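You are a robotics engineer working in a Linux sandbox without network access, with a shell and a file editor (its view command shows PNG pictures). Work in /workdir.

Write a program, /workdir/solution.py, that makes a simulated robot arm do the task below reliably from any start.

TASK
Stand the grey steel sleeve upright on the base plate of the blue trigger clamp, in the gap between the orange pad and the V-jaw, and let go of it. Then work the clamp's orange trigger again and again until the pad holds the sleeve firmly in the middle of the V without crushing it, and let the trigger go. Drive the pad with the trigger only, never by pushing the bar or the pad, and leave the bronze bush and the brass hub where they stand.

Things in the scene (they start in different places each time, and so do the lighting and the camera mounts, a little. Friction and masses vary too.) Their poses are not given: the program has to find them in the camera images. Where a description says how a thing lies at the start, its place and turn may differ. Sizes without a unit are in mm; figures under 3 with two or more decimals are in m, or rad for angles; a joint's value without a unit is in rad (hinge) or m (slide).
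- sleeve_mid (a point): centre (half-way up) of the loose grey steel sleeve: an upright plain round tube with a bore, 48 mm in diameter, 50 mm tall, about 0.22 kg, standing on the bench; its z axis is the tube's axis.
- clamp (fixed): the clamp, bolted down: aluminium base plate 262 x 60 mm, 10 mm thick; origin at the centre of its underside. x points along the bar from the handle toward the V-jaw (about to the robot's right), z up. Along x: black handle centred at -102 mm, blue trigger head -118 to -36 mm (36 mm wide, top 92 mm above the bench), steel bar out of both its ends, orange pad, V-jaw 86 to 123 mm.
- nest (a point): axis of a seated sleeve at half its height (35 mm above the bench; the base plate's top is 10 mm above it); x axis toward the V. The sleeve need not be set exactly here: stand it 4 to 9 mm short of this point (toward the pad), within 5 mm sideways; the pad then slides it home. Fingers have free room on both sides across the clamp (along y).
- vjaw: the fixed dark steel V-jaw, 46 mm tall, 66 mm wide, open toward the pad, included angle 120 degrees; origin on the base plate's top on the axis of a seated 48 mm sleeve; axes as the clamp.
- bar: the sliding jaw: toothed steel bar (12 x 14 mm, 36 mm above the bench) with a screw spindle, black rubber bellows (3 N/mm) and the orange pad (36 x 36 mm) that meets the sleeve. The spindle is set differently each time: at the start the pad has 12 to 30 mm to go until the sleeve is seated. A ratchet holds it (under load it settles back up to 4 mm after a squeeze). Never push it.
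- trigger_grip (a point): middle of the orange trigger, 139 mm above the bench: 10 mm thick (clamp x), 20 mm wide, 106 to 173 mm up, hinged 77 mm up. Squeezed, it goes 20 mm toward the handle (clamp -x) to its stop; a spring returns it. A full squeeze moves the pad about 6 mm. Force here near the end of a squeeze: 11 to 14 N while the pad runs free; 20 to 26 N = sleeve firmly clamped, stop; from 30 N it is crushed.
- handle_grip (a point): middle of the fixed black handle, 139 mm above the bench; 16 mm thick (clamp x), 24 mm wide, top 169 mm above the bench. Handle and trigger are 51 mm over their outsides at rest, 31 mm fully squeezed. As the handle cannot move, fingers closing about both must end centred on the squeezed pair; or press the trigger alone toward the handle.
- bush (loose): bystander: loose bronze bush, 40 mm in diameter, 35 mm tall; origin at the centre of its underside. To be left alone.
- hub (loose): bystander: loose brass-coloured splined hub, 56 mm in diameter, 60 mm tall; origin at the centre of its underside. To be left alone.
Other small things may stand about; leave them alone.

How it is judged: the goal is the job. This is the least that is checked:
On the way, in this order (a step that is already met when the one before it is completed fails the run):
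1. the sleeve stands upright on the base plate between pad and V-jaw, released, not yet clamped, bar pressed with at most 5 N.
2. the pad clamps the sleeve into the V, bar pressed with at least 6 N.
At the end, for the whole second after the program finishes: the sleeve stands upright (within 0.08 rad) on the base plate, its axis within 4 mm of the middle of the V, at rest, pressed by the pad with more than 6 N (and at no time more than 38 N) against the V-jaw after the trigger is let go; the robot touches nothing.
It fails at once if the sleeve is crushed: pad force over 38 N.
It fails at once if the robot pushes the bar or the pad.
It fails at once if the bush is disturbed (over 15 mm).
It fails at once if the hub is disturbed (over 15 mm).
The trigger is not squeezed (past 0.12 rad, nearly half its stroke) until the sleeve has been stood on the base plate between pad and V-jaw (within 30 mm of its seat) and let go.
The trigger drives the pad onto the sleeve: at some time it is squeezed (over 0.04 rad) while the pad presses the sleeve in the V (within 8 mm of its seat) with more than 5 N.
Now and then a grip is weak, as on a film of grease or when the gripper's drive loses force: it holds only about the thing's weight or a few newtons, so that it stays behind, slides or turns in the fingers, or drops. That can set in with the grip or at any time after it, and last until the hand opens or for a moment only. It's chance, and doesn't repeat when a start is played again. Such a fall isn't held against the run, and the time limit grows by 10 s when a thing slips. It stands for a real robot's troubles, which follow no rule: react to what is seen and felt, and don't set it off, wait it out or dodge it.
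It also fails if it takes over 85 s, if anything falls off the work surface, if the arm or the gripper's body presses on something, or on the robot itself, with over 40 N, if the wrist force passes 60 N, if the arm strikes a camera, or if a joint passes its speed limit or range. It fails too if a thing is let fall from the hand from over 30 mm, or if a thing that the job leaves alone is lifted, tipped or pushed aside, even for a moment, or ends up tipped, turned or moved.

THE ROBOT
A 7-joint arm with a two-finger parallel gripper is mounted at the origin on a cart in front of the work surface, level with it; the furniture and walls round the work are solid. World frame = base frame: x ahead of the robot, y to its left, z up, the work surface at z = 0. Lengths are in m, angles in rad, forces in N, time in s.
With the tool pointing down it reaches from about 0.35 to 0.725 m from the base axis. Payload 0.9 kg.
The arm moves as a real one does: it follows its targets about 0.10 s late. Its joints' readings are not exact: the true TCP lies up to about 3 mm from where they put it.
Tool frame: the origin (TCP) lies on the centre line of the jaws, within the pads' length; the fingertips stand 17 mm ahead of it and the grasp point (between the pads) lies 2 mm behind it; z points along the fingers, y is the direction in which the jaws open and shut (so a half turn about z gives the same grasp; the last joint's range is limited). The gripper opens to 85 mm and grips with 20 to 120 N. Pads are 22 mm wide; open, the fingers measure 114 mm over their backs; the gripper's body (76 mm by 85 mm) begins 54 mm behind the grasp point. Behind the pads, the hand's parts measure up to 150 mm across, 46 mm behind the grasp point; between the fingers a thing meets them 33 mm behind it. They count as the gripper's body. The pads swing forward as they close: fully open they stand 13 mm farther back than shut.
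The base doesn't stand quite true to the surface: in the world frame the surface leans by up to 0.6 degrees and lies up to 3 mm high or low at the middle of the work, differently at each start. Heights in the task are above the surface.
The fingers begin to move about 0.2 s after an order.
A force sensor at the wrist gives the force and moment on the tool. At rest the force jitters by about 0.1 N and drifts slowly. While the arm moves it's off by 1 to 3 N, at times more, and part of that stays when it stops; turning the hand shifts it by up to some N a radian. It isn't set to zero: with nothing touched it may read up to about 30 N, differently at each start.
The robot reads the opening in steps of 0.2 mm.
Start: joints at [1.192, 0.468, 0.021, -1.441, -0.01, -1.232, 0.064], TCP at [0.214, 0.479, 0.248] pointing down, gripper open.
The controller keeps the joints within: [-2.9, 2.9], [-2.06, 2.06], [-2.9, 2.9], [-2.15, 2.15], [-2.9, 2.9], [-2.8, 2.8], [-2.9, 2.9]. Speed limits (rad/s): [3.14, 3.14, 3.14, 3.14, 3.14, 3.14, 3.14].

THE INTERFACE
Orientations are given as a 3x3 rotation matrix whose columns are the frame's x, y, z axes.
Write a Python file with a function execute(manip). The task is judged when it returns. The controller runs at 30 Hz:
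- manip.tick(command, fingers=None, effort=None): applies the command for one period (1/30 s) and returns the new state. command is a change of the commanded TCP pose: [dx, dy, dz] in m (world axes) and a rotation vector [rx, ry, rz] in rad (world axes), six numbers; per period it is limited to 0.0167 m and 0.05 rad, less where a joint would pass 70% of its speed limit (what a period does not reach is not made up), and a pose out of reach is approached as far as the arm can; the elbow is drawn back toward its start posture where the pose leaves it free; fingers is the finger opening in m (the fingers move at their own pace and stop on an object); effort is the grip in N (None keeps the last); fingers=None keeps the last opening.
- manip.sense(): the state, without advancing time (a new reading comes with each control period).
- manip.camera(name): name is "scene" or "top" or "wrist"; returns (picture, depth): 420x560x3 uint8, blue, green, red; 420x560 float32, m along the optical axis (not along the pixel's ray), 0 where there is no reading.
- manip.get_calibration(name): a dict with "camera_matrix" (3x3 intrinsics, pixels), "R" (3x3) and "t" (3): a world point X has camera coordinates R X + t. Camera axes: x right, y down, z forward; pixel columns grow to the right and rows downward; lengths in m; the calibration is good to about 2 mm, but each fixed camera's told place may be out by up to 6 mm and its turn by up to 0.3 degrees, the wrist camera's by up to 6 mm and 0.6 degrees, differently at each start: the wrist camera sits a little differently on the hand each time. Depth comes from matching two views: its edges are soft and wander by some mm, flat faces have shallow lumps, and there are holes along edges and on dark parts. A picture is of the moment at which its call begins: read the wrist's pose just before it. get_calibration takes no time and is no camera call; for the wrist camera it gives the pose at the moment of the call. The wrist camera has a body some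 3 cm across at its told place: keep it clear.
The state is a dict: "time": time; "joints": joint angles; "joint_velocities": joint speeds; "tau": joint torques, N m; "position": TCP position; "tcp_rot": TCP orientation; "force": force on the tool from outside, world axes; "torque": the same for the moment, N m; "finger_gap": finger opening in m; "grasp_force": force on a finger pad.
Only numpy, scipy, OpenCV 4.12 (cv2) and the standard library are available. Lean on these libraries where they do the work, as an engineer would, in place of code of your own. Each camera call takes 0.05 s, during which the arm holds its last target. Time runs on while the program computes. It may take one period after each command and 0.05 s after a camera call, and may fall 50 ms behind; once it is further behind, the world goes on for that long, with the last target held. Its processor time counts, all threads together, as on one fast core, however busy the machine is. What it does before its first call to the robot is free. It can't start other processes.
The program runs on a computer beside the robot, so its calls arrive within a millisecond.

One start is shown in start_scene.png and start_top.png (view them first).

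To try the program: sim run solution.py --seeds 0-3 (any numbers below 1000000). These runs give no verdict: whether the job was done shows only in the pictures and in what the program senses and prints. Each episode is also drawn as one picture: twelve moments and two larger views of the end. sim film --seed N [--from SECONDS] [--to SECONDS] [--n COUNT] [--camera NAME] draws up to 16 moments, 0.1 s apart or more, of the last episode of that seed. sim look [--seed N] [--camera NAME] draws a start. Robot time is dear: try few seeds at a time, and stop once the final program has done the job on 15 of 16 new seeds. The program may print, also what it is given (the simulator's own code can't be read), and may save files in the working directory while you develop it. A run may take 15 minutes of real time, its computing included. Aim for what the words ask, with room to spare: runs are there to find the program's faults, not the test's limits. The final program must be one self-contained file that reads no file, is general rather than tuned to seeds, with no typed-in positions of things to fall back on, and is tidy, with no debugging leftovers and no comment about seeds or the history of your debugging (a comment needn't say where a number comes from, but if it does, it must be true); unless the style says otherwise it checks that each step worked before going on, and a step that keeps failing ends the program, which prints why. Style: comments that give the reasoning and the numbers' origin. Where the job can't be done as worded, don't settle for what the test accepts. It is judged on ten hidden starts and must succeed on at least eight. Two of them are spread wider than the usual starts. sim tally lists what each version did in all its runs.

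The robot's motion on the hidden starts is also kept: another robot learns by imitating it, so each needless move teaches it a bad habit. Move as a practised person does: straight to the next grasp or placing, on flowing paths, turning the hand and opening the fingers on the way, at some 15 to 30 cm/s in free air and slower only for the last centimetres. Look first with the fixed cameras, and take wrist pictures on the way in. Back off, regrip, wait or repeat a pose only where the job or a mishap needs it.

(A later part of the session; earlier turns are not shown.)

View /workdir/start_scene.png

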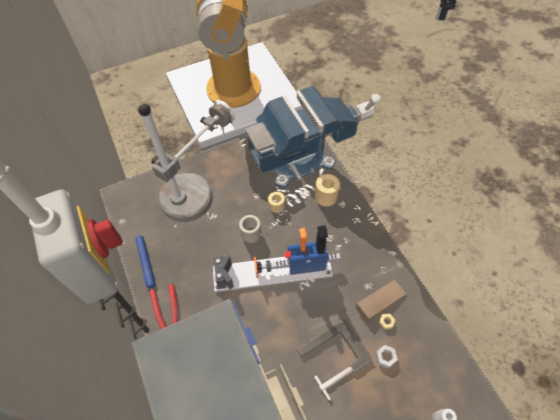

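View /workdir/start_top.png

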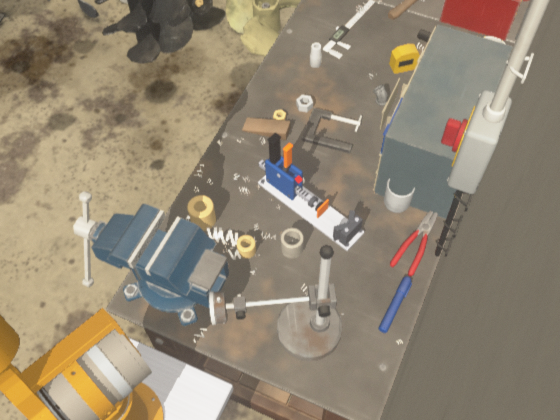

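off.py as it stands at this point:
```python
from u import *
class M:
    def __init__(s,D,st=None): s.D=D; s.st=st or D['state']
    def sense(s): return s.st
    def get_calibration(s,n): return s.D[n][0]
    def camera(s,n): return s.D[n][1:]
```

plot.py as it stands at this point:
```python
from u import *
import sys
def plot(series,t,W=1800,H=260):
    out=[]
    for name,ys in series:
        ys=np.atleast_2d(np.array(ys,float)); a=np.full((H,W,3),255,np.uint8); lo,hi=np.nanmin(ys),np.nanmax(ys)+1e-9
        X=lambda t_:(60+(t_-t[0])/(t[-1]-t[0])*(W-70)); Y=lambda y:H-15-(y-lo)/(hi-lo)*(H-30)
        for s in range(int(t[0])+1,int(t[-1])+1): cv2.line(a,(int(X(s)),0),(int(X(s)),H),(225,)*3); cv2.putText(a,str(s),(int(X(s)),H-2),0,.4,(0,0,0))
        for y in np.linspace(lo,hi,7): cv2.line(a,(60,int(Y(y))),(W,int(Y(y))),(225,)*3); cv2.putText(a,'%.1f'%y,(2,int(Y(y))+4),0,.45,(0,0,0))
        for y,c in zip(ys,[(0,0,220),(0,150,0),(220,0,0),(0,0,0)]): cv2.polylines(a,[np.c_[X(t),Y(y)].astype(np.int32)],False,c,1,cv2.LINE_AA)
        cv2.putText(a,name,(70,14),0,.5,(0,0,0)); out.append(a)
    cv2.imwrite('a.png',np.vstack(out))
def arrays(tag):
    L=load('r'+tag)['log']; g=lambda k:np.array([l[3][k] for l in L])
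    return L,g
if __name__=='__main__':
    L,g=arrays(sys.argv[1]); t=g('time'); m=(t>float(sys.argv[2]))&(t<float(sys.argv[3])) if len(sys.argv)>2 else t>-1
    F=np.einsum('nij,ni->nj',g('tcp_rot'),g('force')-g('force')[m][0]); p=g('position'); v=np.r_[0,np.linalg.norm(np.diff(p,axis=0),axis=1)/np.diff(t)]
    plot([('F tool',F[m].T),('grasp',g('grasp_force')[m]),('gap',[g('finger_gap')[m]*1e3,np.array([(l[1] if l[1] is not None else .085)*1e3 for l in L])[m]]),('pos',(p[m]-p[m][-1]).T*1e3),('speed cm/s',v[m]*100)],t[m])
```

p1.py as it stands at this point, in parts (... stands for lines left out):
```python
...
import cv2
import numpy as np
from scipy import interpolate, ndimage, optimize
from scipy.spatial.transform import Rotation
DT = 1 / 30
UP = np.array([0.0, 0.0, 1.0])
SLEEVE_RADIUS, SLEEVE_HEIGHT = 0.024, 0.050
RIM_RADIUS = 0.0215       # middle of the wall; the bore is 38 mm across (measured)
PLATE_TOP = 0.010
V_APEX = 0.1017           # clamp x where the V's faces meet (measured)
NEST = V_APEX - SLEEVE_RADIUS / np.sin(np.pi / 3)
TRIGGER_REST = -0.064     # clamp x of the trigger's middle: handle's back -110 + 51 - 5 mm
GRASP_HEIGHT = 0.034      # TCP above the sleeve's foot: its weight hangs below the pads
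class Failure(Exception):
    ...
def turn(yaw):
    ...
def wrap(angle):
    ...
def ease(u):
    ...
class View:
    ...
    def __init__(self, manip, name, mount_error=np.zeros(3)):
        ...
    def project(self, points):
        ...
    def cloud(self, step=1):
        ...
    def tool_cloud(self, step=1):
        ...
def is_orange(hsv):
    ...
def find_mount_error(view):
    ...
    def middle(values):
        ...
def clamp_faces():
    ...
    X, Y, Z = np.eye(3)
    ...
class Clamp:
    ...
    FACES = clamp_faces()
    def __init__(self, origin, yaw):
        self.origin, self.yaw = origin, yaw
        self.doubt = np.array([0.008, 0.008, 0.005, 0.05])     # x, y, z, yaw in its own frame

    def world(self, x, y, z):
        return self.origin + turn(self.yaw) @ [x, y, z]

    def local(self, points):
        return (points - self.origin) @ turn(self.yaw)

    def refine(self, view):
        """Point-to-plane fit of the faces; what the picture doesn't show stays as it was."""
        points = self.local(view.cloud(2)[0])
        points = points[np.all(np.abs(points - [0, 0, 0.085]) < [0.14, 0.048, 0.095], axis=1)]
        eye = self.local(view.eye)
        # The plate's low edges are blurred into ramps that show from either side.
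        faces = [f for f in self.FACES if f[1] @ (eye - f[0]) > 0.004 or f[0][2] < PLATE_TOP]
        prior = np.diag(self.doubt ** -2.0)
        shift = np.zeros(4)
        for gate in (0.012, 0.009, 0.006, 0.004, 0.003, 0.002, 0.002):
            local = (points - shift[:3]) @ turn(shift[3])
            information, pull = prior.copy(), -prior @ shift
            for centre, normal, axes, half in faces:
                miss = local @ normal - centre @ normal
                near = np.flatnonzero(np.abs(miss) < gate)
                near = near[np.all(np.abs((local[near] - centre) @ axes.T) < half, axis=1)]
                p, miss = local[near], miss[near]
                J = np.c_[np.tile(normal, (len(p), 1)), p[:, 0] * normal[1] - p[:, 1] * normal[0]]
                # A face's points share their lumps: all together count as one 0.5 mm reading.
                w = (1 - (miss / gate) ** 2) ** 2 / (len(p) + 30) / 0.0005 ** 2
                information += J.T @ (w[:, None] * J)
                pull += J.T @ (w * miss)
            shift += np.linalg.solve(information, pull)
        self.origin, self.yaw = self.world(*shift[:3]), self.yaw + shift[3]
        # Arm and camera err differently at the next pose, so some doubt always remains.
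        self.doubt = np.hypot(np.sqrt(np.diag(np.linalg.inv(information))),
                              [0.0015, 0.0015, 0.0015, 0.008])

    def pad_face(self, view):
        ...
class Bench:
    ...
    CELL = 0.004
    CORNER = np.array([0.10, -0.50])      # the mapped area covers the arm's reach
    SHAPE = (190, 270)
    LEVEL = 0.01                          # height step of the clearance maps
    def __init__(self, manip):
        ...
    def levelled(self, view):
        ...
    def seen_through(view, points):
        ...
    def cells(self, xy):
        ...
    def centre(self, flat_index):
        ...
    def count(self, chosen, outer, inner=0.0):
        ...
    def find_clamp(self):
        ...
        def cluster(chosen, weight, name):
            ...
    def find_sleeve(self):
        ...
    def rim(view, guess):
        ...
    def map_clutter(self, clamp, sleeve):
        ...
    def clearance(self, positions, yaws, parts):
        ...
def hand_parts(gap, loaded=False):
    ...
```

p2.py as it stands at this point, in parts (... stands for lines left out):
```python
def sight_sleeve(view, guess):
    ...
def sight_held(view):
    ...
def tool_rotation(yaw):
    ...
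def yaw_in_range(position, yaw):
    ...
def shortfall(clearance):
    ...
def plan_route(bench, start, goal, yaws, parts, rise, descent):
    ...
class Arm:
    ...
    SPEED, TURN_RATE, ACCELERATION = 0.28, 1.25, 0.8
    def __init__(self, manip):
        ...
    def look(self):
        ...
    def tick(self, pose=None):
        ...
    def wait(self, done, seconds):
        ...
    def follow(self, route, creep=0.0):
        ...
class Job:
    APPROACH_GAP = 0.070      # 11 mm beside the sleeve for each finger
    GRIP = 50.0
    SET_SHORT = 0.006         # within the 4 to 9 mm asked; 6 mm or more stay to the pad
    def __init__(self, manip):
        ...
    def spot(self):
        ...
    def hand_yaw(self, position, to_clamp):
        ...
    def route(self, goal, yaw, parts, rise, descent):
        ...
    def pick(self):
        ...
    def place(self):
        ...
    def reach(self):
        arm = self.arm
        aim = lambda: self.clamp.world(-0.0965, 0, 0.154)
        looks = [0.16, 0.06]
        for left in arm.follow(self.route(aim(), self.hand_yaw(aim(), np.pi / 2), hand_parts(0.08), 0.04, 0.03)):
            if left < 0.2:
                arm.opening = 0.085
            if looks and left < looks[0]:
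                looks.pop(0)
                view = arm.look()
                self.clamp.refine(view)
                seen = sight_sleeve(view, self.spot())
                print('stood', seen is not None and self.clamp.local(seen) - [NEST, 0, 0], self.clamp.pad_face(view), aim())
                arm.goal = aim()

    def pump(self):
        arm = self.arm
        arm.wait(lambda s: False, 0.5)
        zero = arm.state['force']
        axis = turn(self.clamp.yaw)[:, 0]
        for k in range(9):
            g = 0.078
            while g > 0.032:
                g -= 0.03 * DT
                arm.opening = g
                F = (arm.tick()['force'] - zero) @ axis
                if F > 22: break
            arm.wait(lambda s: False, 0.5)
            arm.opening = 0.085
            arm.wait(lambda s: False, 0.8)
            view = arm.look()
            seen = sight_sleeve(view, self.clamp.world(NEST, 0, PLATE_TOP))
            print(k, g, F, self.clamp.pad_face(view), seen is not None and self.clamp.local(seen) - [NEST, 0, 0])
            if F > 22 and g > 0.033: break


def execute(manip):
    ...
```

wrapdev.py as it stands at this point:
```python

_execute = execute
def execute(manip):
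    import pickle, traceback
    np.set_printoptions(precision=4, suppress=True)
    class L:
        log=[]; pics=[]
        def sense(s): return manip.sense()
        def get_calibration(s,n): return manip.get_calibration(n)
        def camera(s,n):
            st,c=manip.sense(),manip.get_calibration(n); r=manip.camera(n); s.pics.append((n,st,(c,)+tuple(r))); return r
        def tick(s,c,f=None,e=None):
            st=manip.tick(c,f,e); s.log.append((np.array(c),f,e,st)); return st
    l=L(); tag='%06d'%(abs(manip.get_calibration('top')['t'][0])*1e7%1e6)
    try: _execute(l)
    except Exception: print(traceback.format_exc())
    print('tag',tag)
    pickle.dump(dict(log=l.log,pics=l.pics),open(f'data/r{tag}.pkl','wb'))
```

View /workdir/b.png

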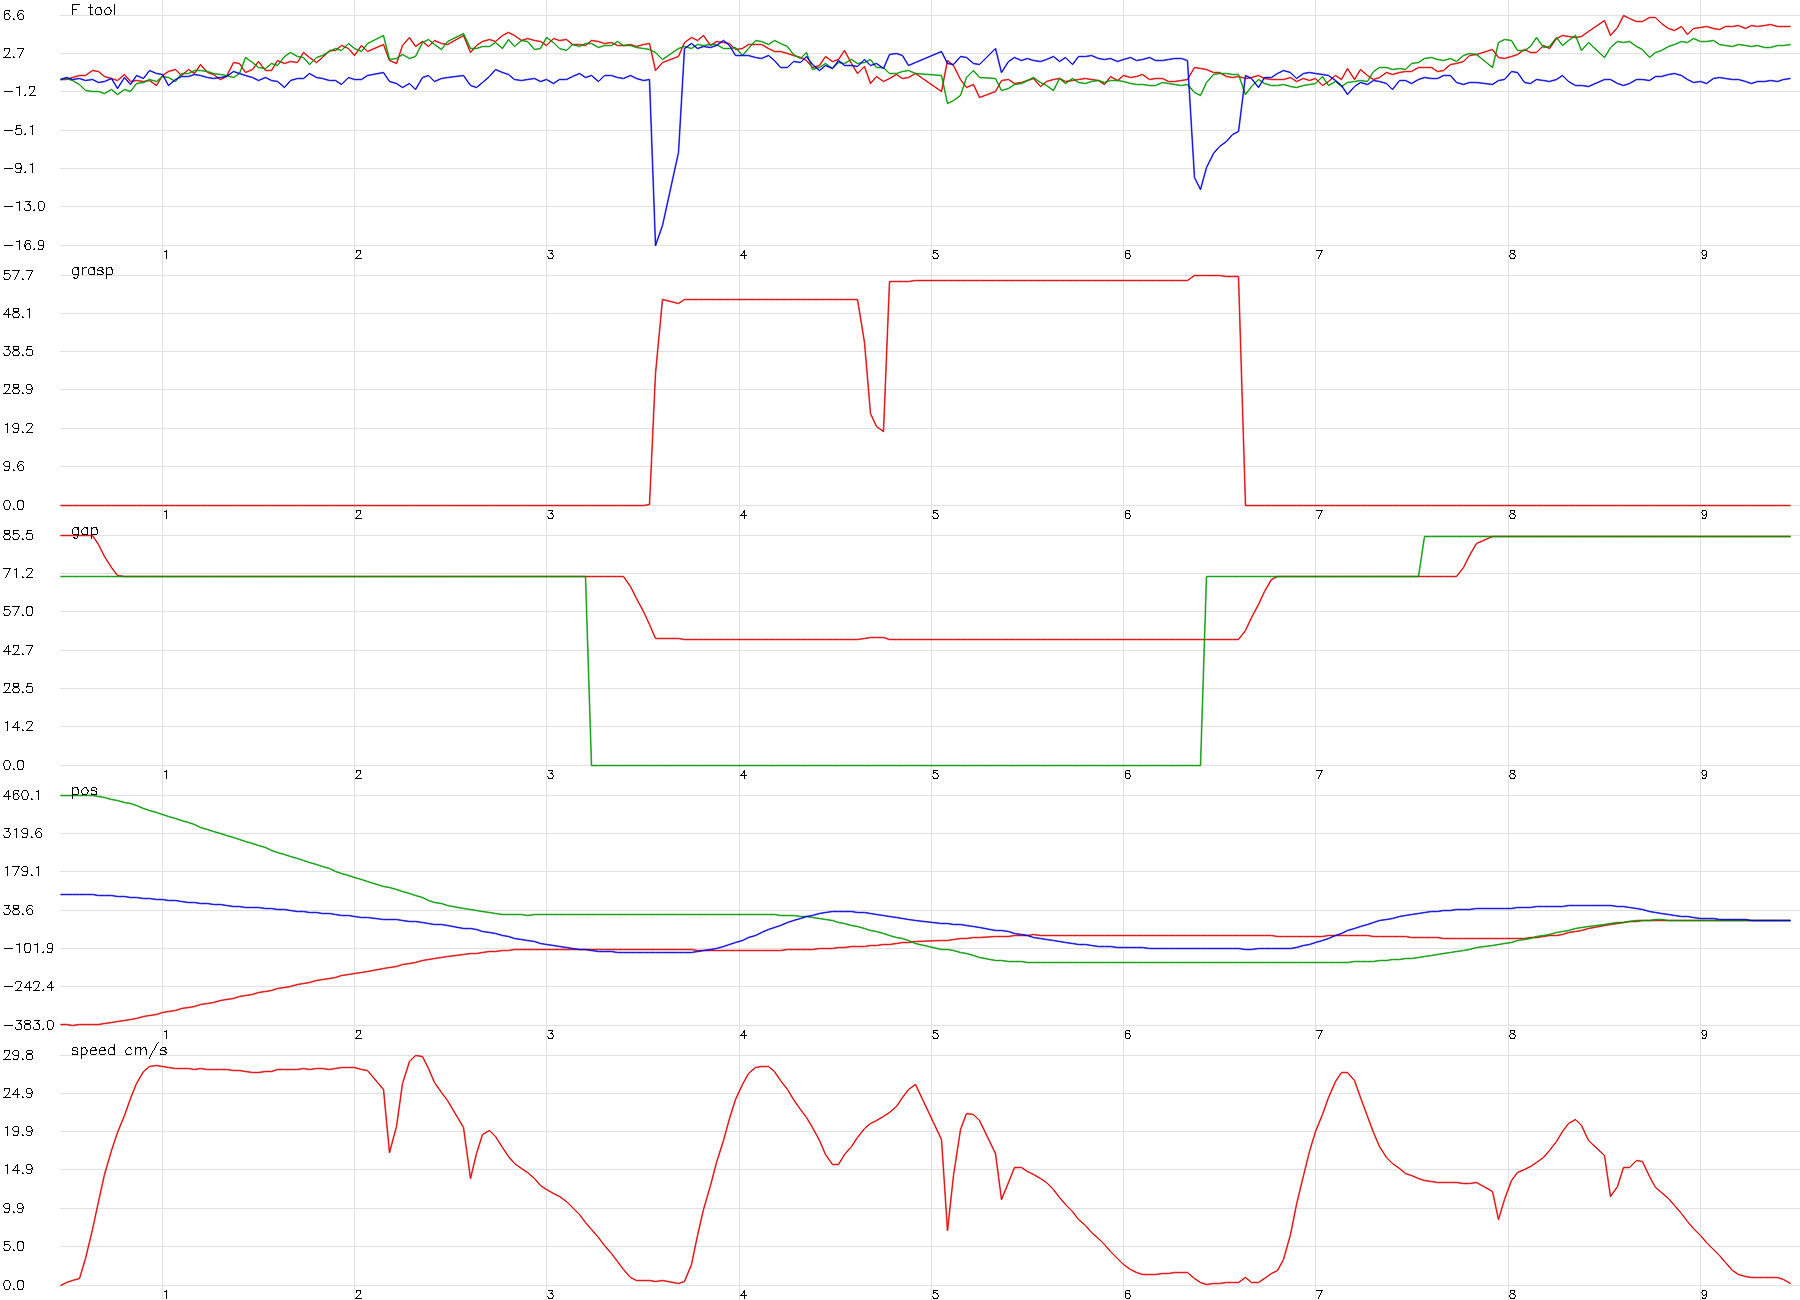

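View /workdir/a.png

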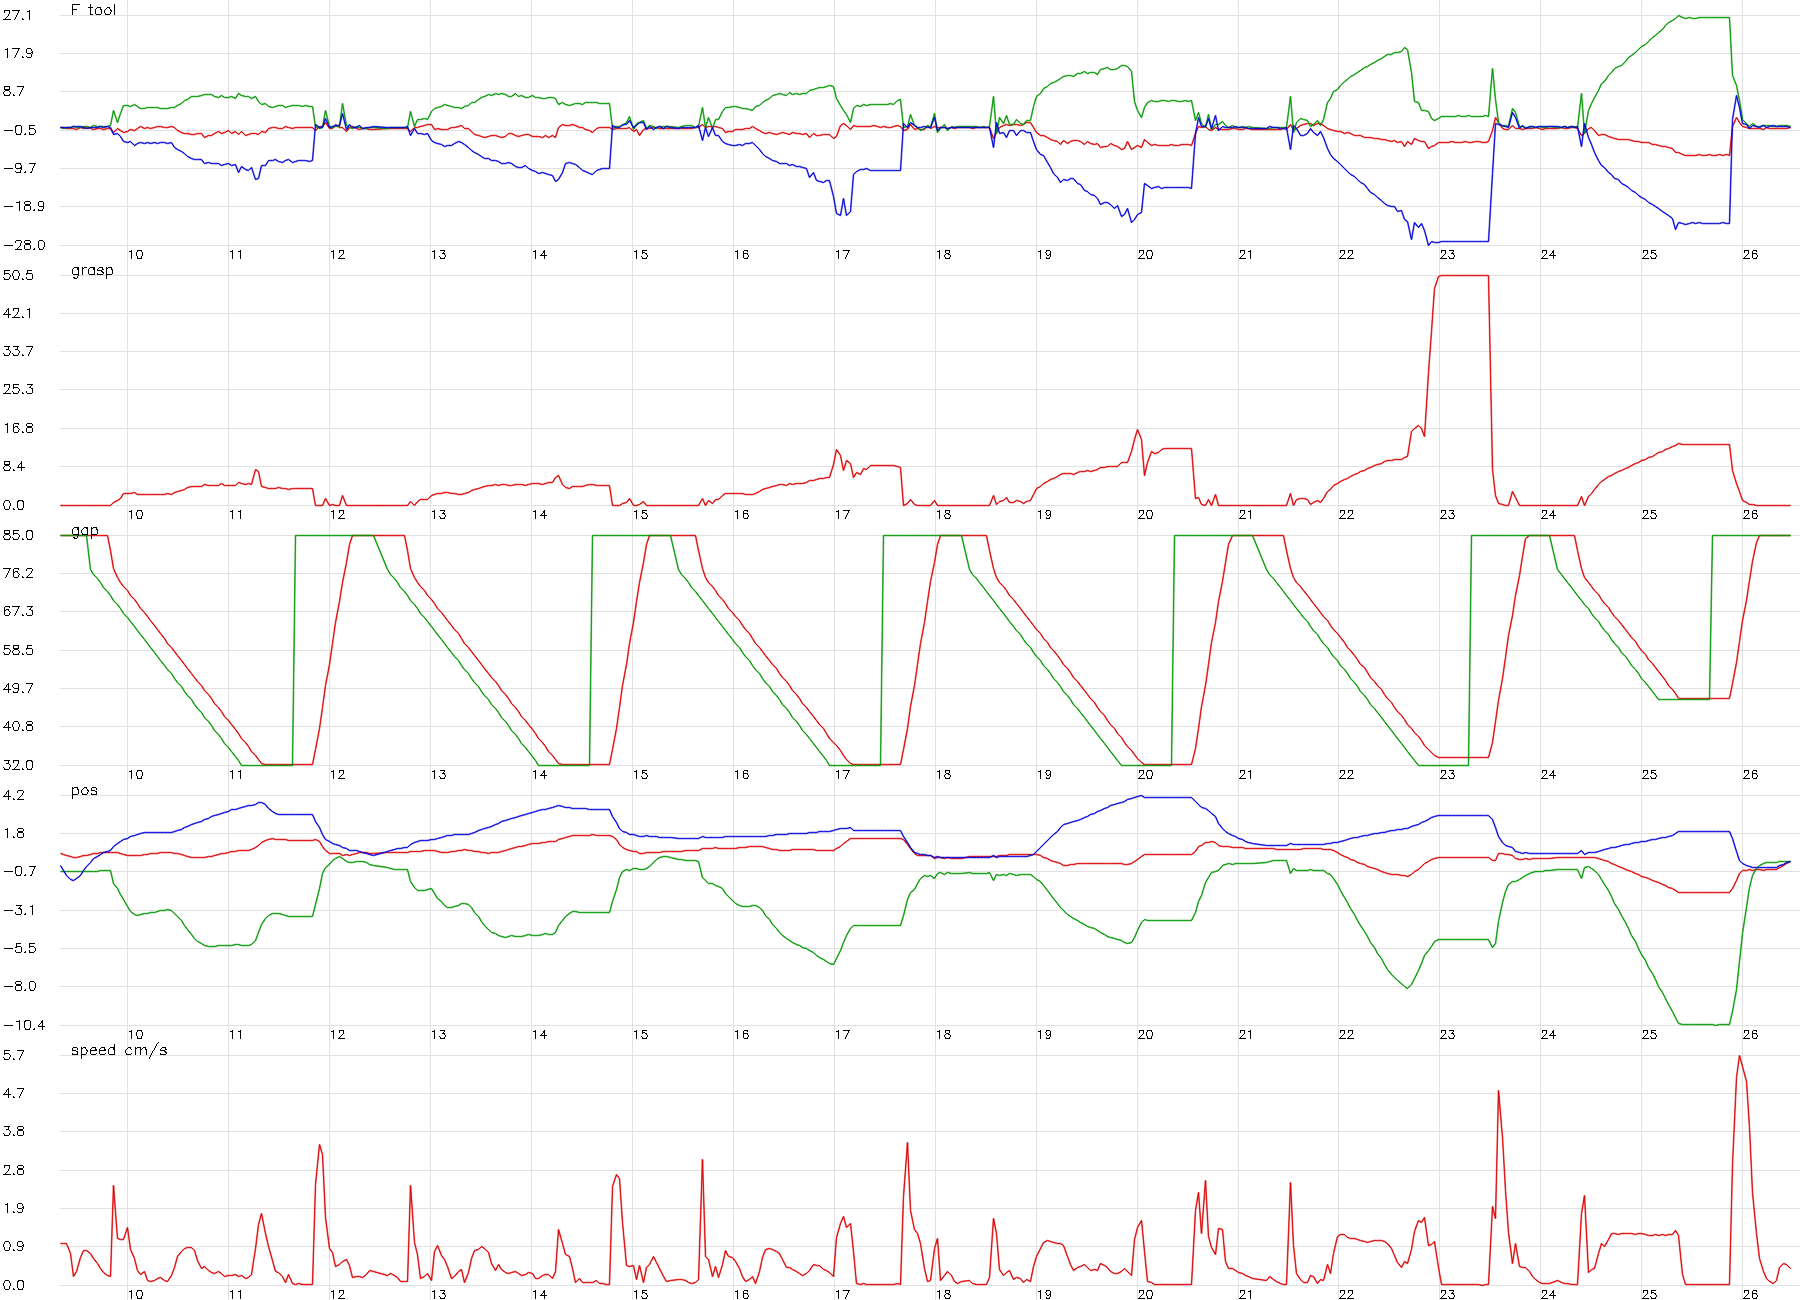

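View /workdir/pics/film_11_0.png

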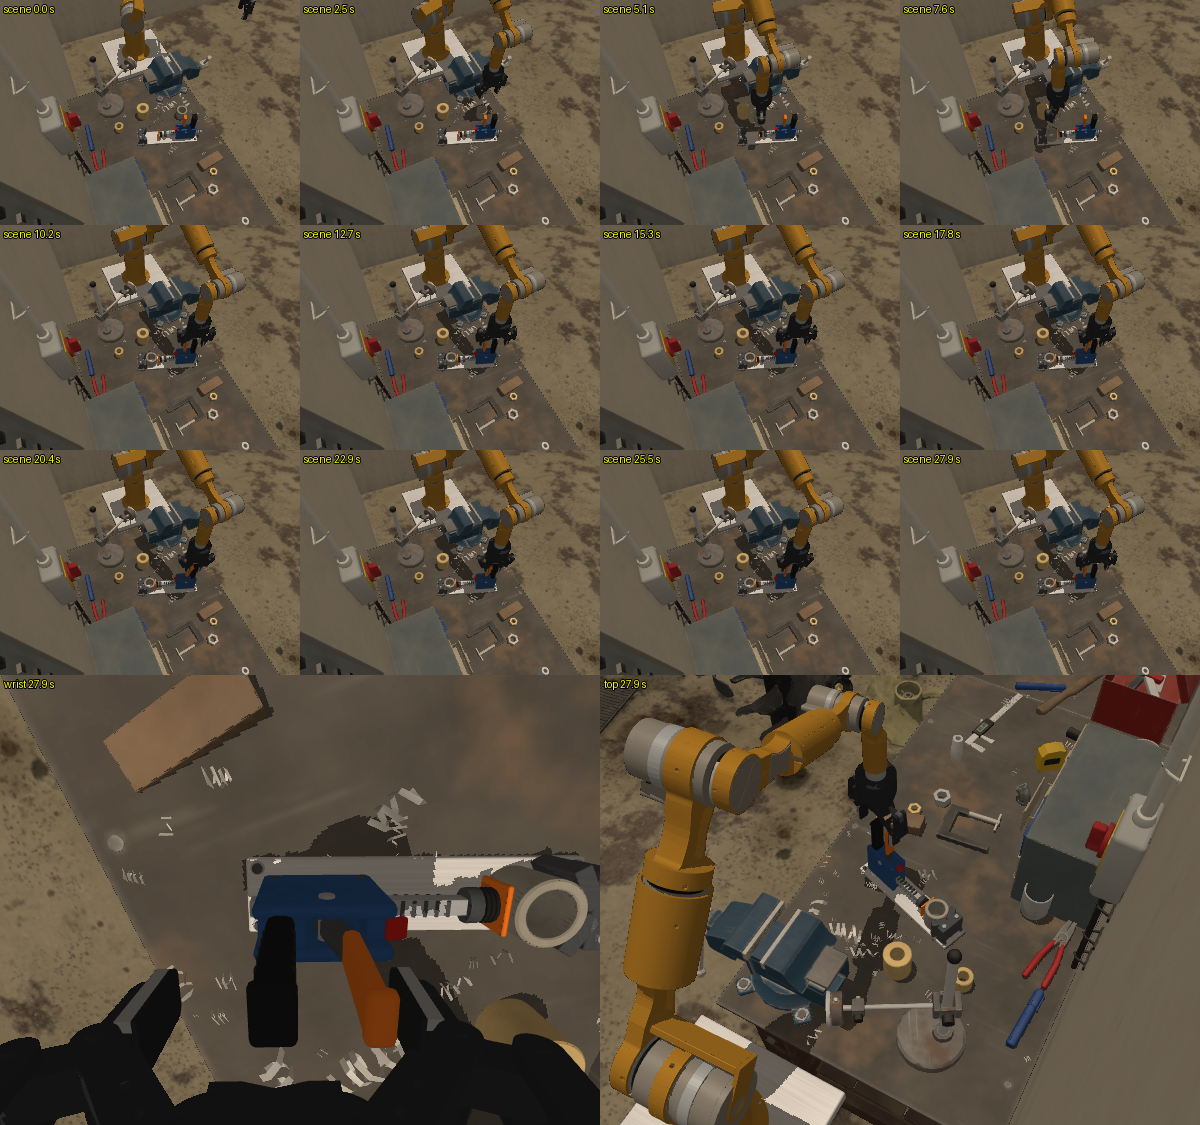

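```bash
cd /workdir; cat > bell.py <<'E'
from off import *
import sys, importlib
c=importlib.import_module('dev')
def views(tag):
    D=load('r'+tag); P=D['pics']; mk=lambda p,e=np.zeros(3):c.View(M({p[0]:p[2]},p[1]),p[0],e)
    e=c.find_mount_error(mk(P[0])); b=c.Bench(M({p[0]:p[2] for p in P[1:3]},P[1][1])); k=b.find_clamp()
    return [(p[1]['time'],mk(p,e)) for p in P[3:] if p[0]=='wrist'],k,b
def strip(v,k,z=.046,x=(-.045,.125),y=.03,res=.0002):
    X,Y=np.meshgrid(np.arange(*x,res),np.arange(y,-y,-res)); W=np.stack([X,Y,0*X+z],-1)@c.turn(k.yaw).T+k.origin
    u,w,_=v.project(W); return cv2.remap(v.image,u.astype('f4'),w.astype('f4'),cv2.INTER_CUBIC)
if __name__=='__main__':
    V,k,b=views(sys.argv[1]); o=[]
    for i,(t,v) in enumerate(V):
        k.refine(v)
        if i>=int(sys.argv[2]):
            s=cv2.convertScaleAbs(strip(v,k),alpha=1.5)
            for x in range(-40,120,10): cv2.line(s,((x+45)*5,0),((x+45)*5,20),(0,255,0)); cv2.putText(s,str(x),((x+45)*5,30),0,.4,(0,255,0))
            cv2.putText(s,'%.1f'%t,(5,290),0,.7,(0,255,255)); o.append(s)
    if len(o)%2:o.append(o[0]*0)
    cv2.imwrite('a.png',np.hstack([np.vstack(o[:len(o)//2]),np.vstack(o[len(o)//2:])]))
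E
python3 bell.py 109965 5
```

View /workdir/a.png

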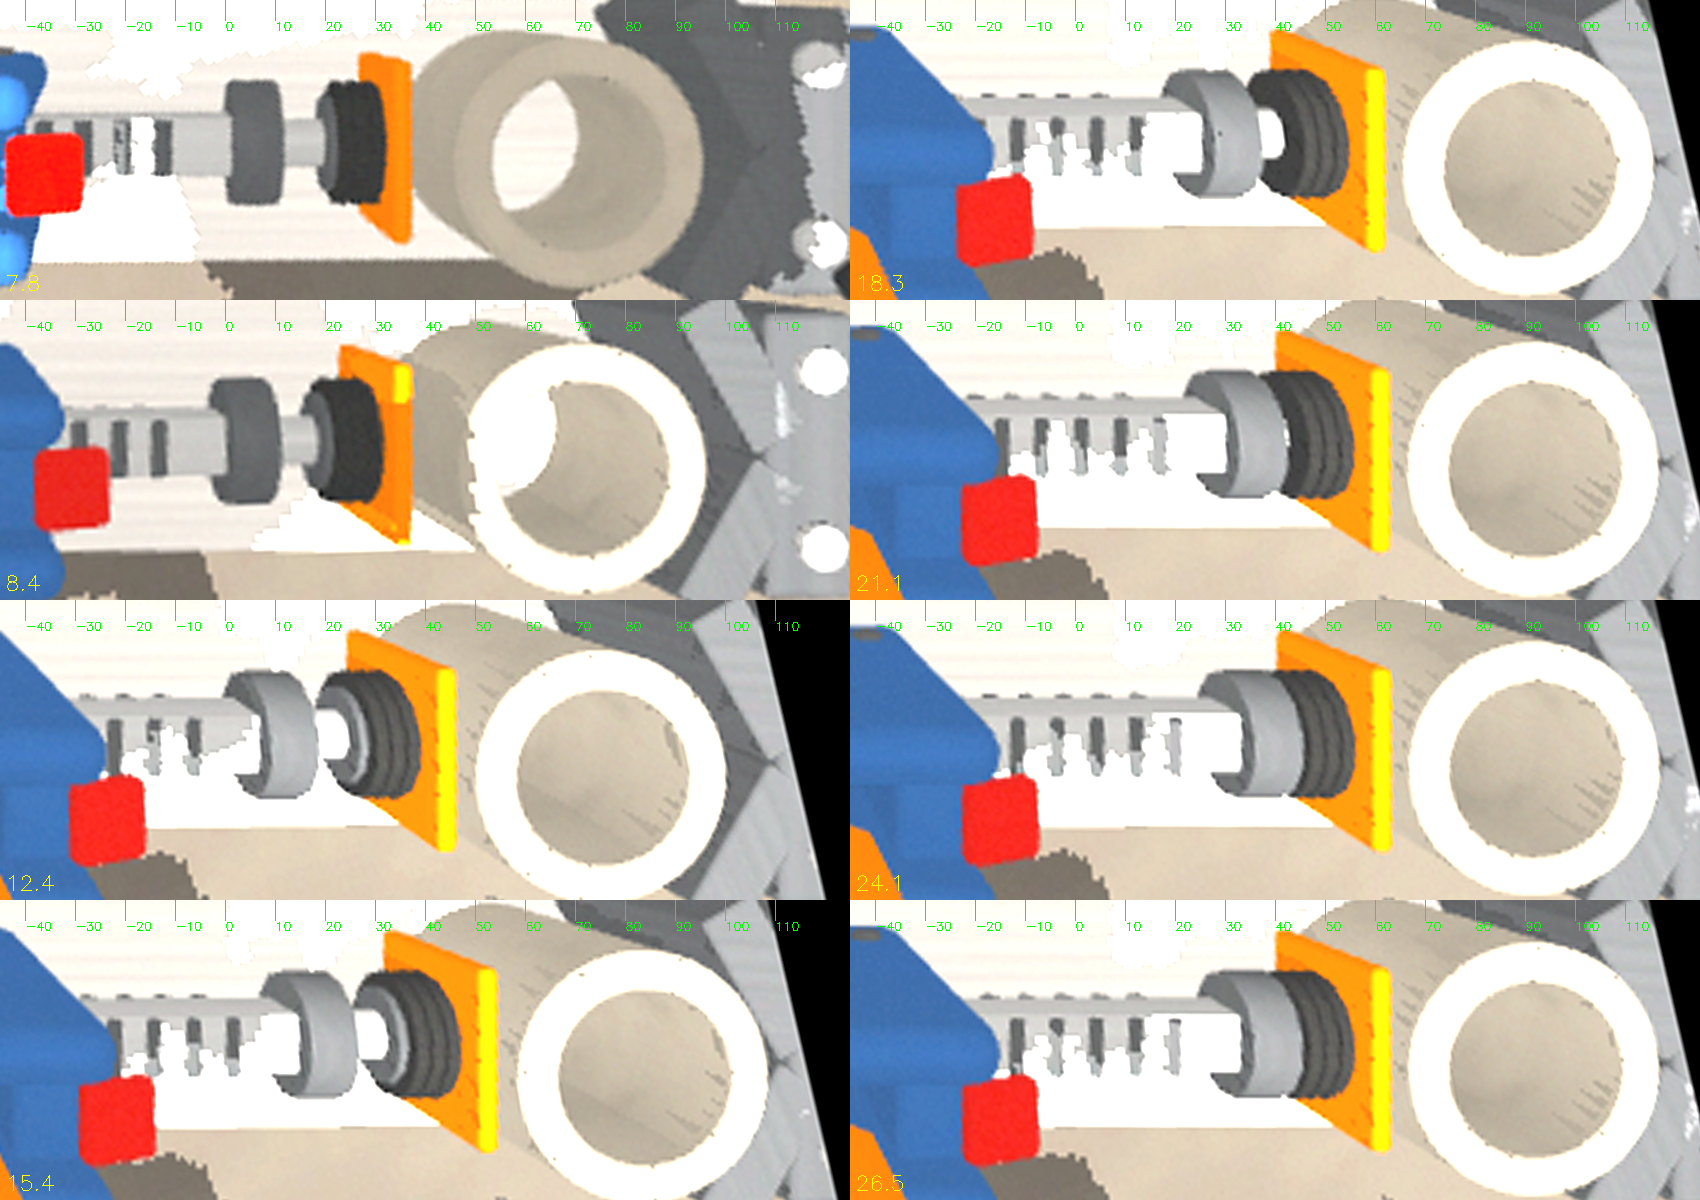

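```bash
cd /workdir; python3 - <<'E'
s=open('p1.py').read()
s=s.replace('''    def refine(self, view):
        """Point-to-plane fit of the faces; what the picture doesn't show stays as it was."""
        points = self.local(view.cloud(2)[0])
        points = points[np.all(np.abs(points - [0, 0, 0.085]) < [0.14, 0.048, 0.095], axis=1)]
''','''    def refine(self, view):
        """Point-to-plane fit of the faces; what the picture doesn't show stays as it was."""
        points = view.cloud(2)[0]
        tool = (points - view.tcp) @ view.tcp_rot
        in_hand = (tool[:, 2] < 0.018) | ((tool[:, 2] < 0.055) & (np.hypot(*tool.T[:2]) < 0.032))
        points = self.local(points[~in_hand])
        points = points[np.all(np.abs(points - [0, 0, 0.085]) < [0.14, 0.048, 0.095], axis=1)]
        if self.loaded:                   # the sleeve's wall would pass for the V's faces
            points = points[np.hypot(points[:, 0] - NEST + 0.004, points[:, 1]) > 0.036]
''')
s=s.replace('''        for gate in (0.012, 0.009, 0.006, 0.004, 0.003, 0.002, 0.002):
''','''        for gate in np.geomspace(np.clip(2.5 * self.doubt[:2].max(), 0.004, 0.012), 0.002, 7):
''')
s=s.replace('''yaw in its own frame
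''','''yaw in its own frame
        self.loaded = False
''')
open('p1.py','w').write(s)
s=open('p2.py').read()
s=s.replace("0, 0.154)","0, 0.143)").replace("        looks = [0.16, 0.06]","        self.clamp.loaded = True\n        looks = [0.16, 0.06]")
a=s.index("        for k in range(9):"); b=s.index("def execute")
s=s[:a]+'''        home = arm.position.copy()
        for k in range(9):
            c = 0
            while True:
                c += 0.02 * DT
                st = arm.tick(np.r_[home - c * axis, arm.yaw])
                F = 2 * st['grasp_force']
                x = (home - st['position']) @ axis
                if F > 21.5 or x > 0.029: break
            arm.wait(lambda s: False, 0.4)
            while c > 0:
                c -= 0.05 * DT
                arm.tick(np.r_[home - c * axis, arm.yaw])
            arm.wait(lambda s: False, 0.4)
            view = arm.look()
            seen = sight_sleeve(view, self.clamp.world(NEST, 0, PLATE_TOP))
            print(k, x, F, self.clamp.pad_face(view), seen is not None and self.clamp.local(seen) - [NEST, 0, 0])
            if F > 21 and x < 0.016: break


'''+s[b:]
open('p2.py','w').write(s)
E
cat p1.py p2.py wrapdev.py > dev.py; sim run dev.py --seeds 3
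```

```text
seed 3: ran (36.59 s, 0.71 s of it while the program computed)
  peaks (forces smoothed over 0.04 s; joint_speed as a share of its limit): {'wrist_N': 27.81, 'joint_speed': 0.46}
  printed:
    room [-0.0002] 2.2365692683962815 1.3639046423991168
    sleeve [ 0.4078 -0.1607  0.    ] [ 0.4059 -0.155  -0.0042]
    sleeve [ 0.4059 -0.155  -0.0042] [ 0.4059 -0.1556 -0.0047]
    held (array([-0.002 ,  0.    ,  0.0359]), np.float64(-0.009911165558204014)) [ 0.5552 -0.0988  0.0068] None
    held (array([-0.002 ,  0.    ,  0.0355]), np.float64(-0.01212084442822599)) [ 0.5555 -0.0994  0.0069] 0.025218586987491354
    held (array([-0.0017,  0.    ,  0.0354]), np.float64(-0.003332486234841283)) [ 0.5554 -0.0988  0.0071] 0.024943585635373064
    contact 0.0010429952761538384 [0.0004 0.0001 0.0034]
    stood [-0.0081  0.0026  0.0094] 0.022632942987395134 [0.5905 0.0618 0.1401]
    stood [-0.0085  0.0024  0.0088] 0.022119274770100464 [0.5908 0.0621 0.14  ]
    0 0.026974051693405658 22.18025179579854 0.028572244607414428 [-0.0087  0.0016  0.0086]
    1 0.027123505150903886 22.22966762725264 0.03420696372565691 [-0.0093  0.0004  0.0085]
    2 0.027150907158749453 22.50831441488117 0.040463233282871804 [-0.0094  0.0014  0.0084]
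    3 0.02703948817465657 21.83539525140077 0.0462146395097993 [-0.0037  0.0011  0.0084]
    4 0.026950262258371986 21.78066311404109 0.04787271555961628 [-0.003  -0.0004  0.0083]
    5 0.025385010589439084 21.636844030581415 0.04793261604880643 [-0.0031 -0.0004  0.0084]
    6 0.014753228981575535 22.521526423206524 0.047874295868488924 [-0.0031 -0.0004  0.0083]
    tag 143139
seed 3 drawn, picture: /workdir/pics/film_12_3.png
1 run
```

```bash
cd /workdir; sed -i 's/        k.refine(v)$/        k.loaded=i>=5\n        if i<7:k.refine(v)/' bell.py; python3 bell.py 143139 7; cp a.png b.png; python3 plot.py 143139 9 40; cat > fx.py <<'E'
from plot import *
L,g=arrays(sys.argv[1]); t=g('time'); i0=np.searchsorted(t,float(sys.argv[2])); R=g('tcp_rot')[i0]
x=-(g('position')-g('position')[i0])@R[:,1]*1e3; F=2*g('grasp_force'); W=(g('force')-g('force')[i0])@R
a=np.full((900,1600,3),255,np.uint8); P=lambda x,f:(int(100+x*45),int(850-f*27))
for i in range(0,33,2): cv2.line(a,P(i,0),P(i,30),(220,)*3); cv2.putText(a,str(i),P(i,-1),0,.5,(0,0,0)); cv2.line(a,P(0,i),P(33,i),(220,)*3); cv2.putText(a,str(i),P(-1,i),0,.5,(0,0,0))
for i in range(i0+1,len(t)):
    col=cv2.applyColorMap(np.uint8([[255*(i-i0)/(len(t)-i0)]]),cv2.COLORMAP_TURBO)[0,0].tolist()
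    cv2.line(a,P(x[i-1],F[i-1]),P(x[i],F[i]),col,2 if x[i]>x[i-1] else 1,cv2.LINE_AA)
cv2.imwrite('c.png',a)
E
python3 fx.py 143139 9.3
```

View /workdir/a.png

View /workdir/b.png

View /workdir/c.png

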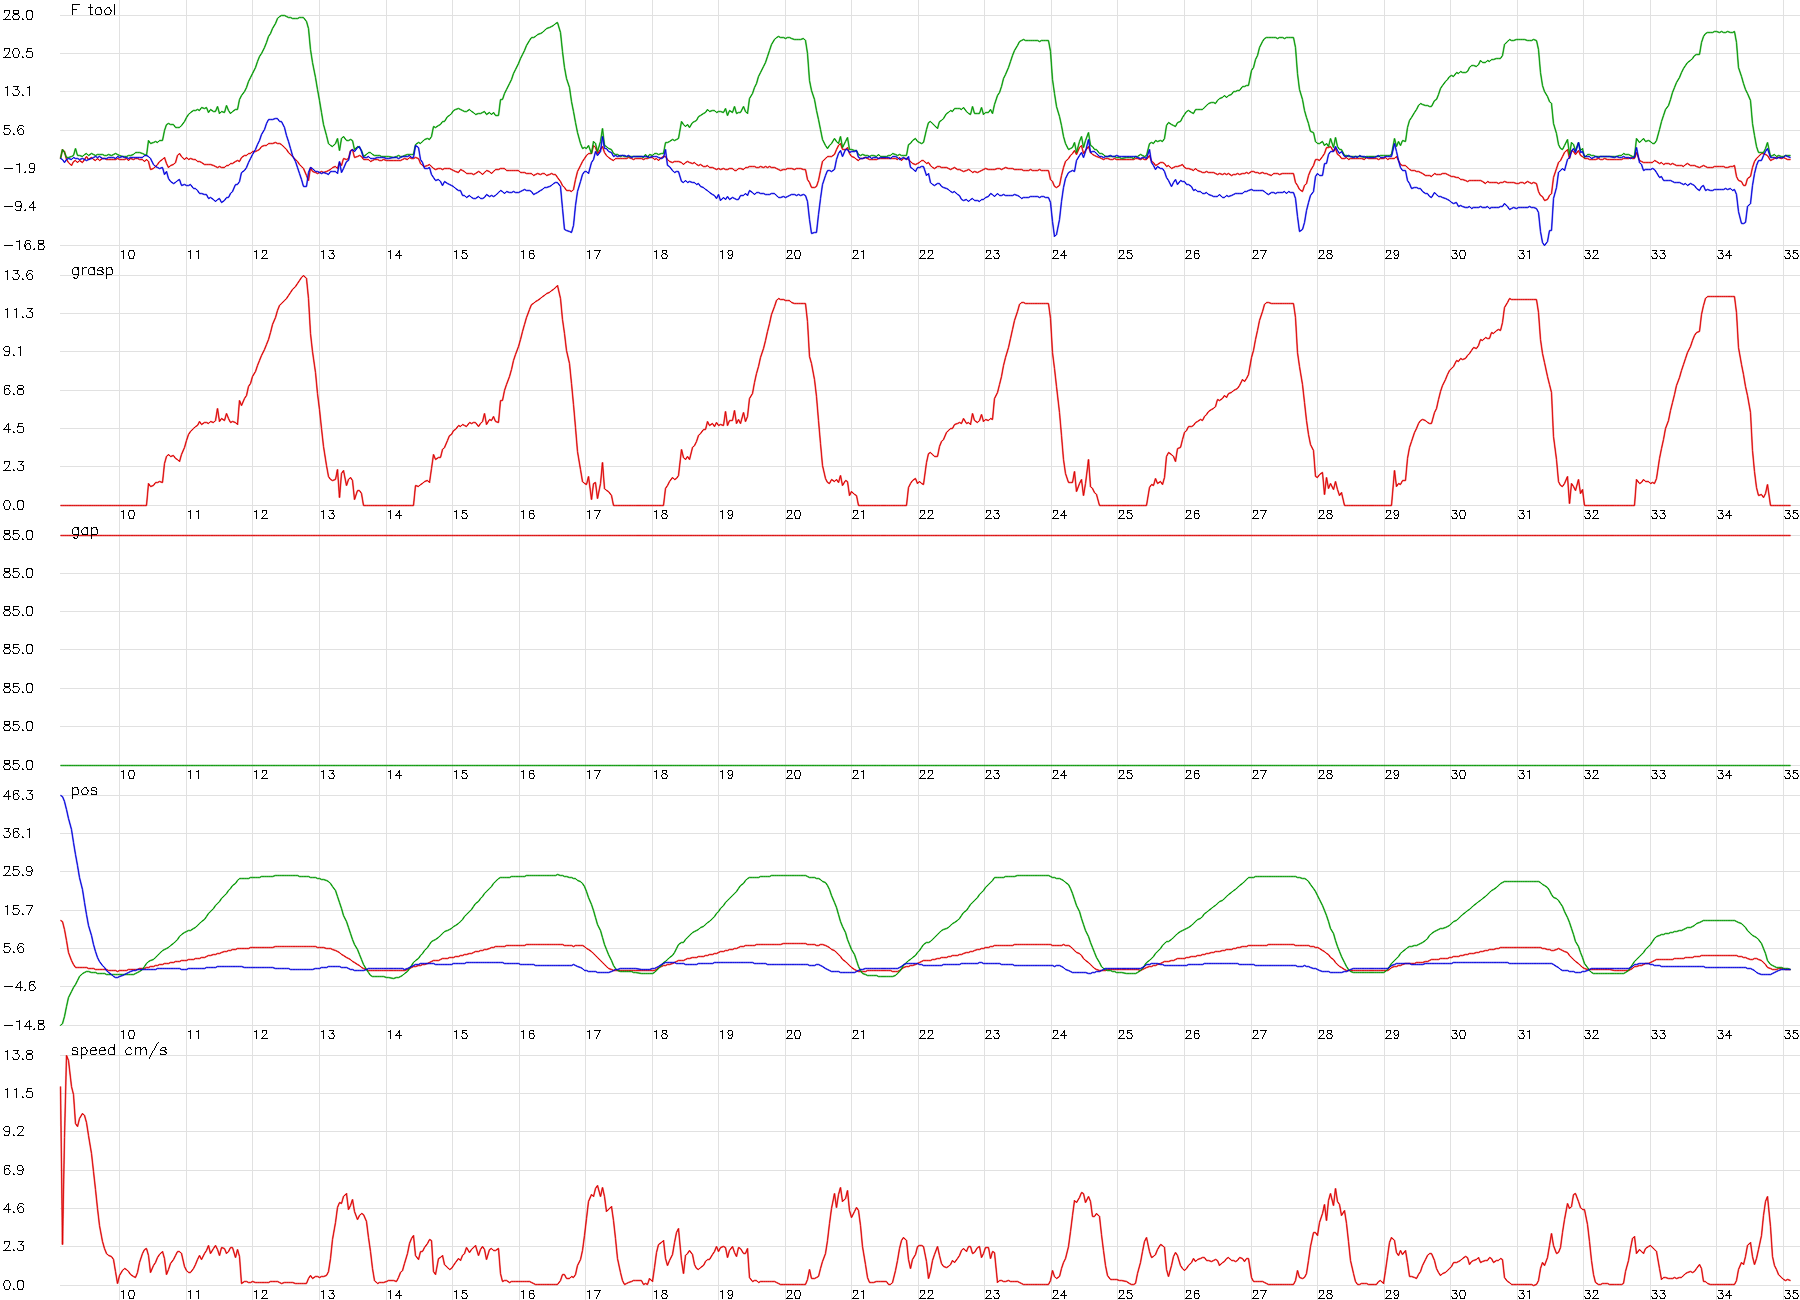

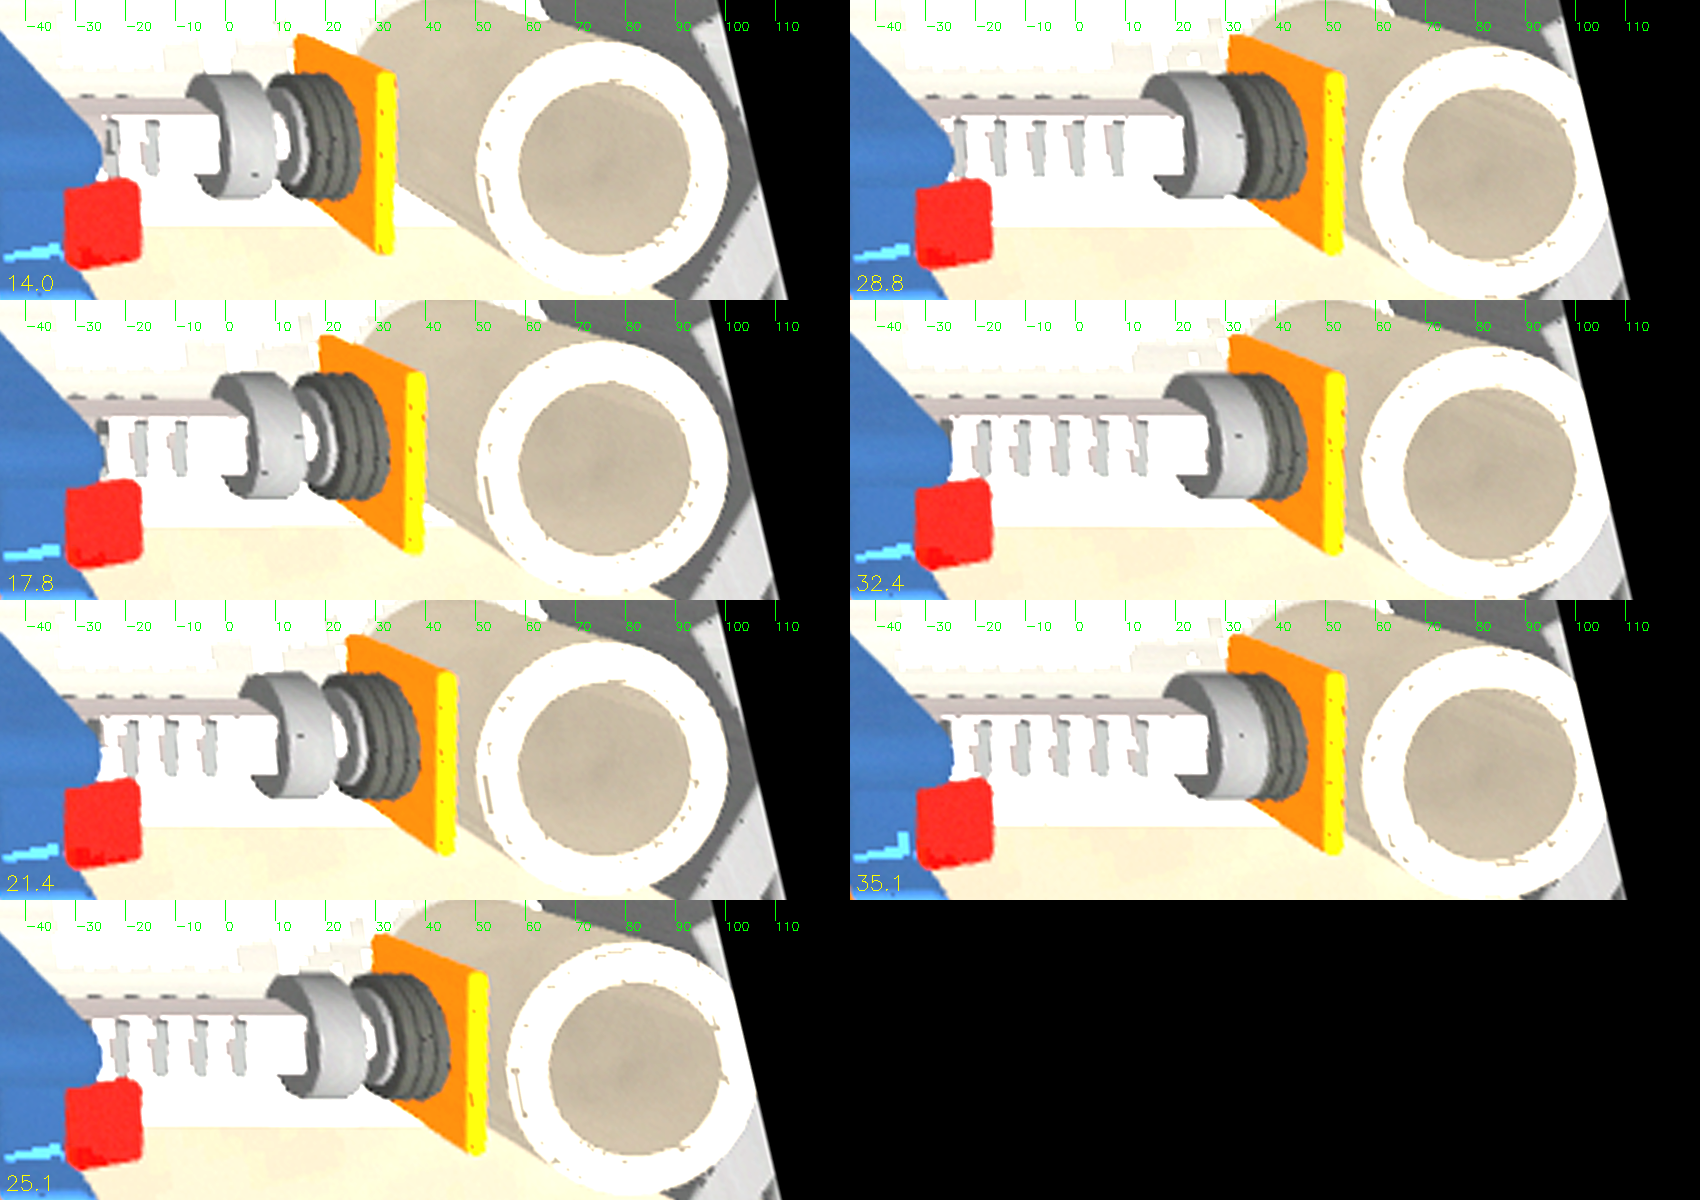

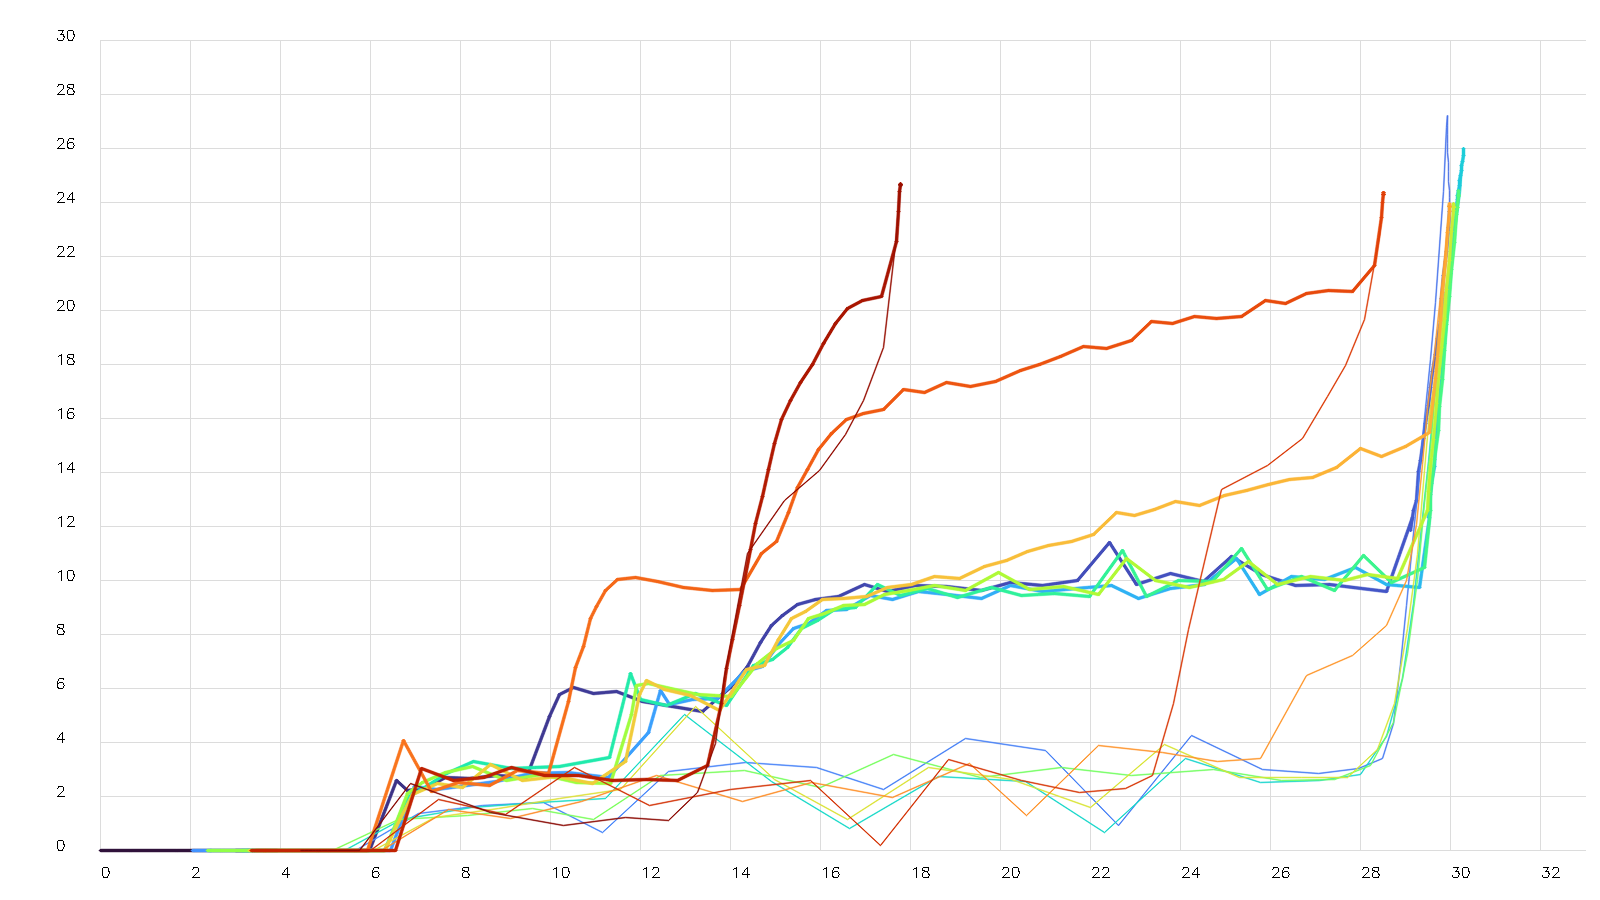

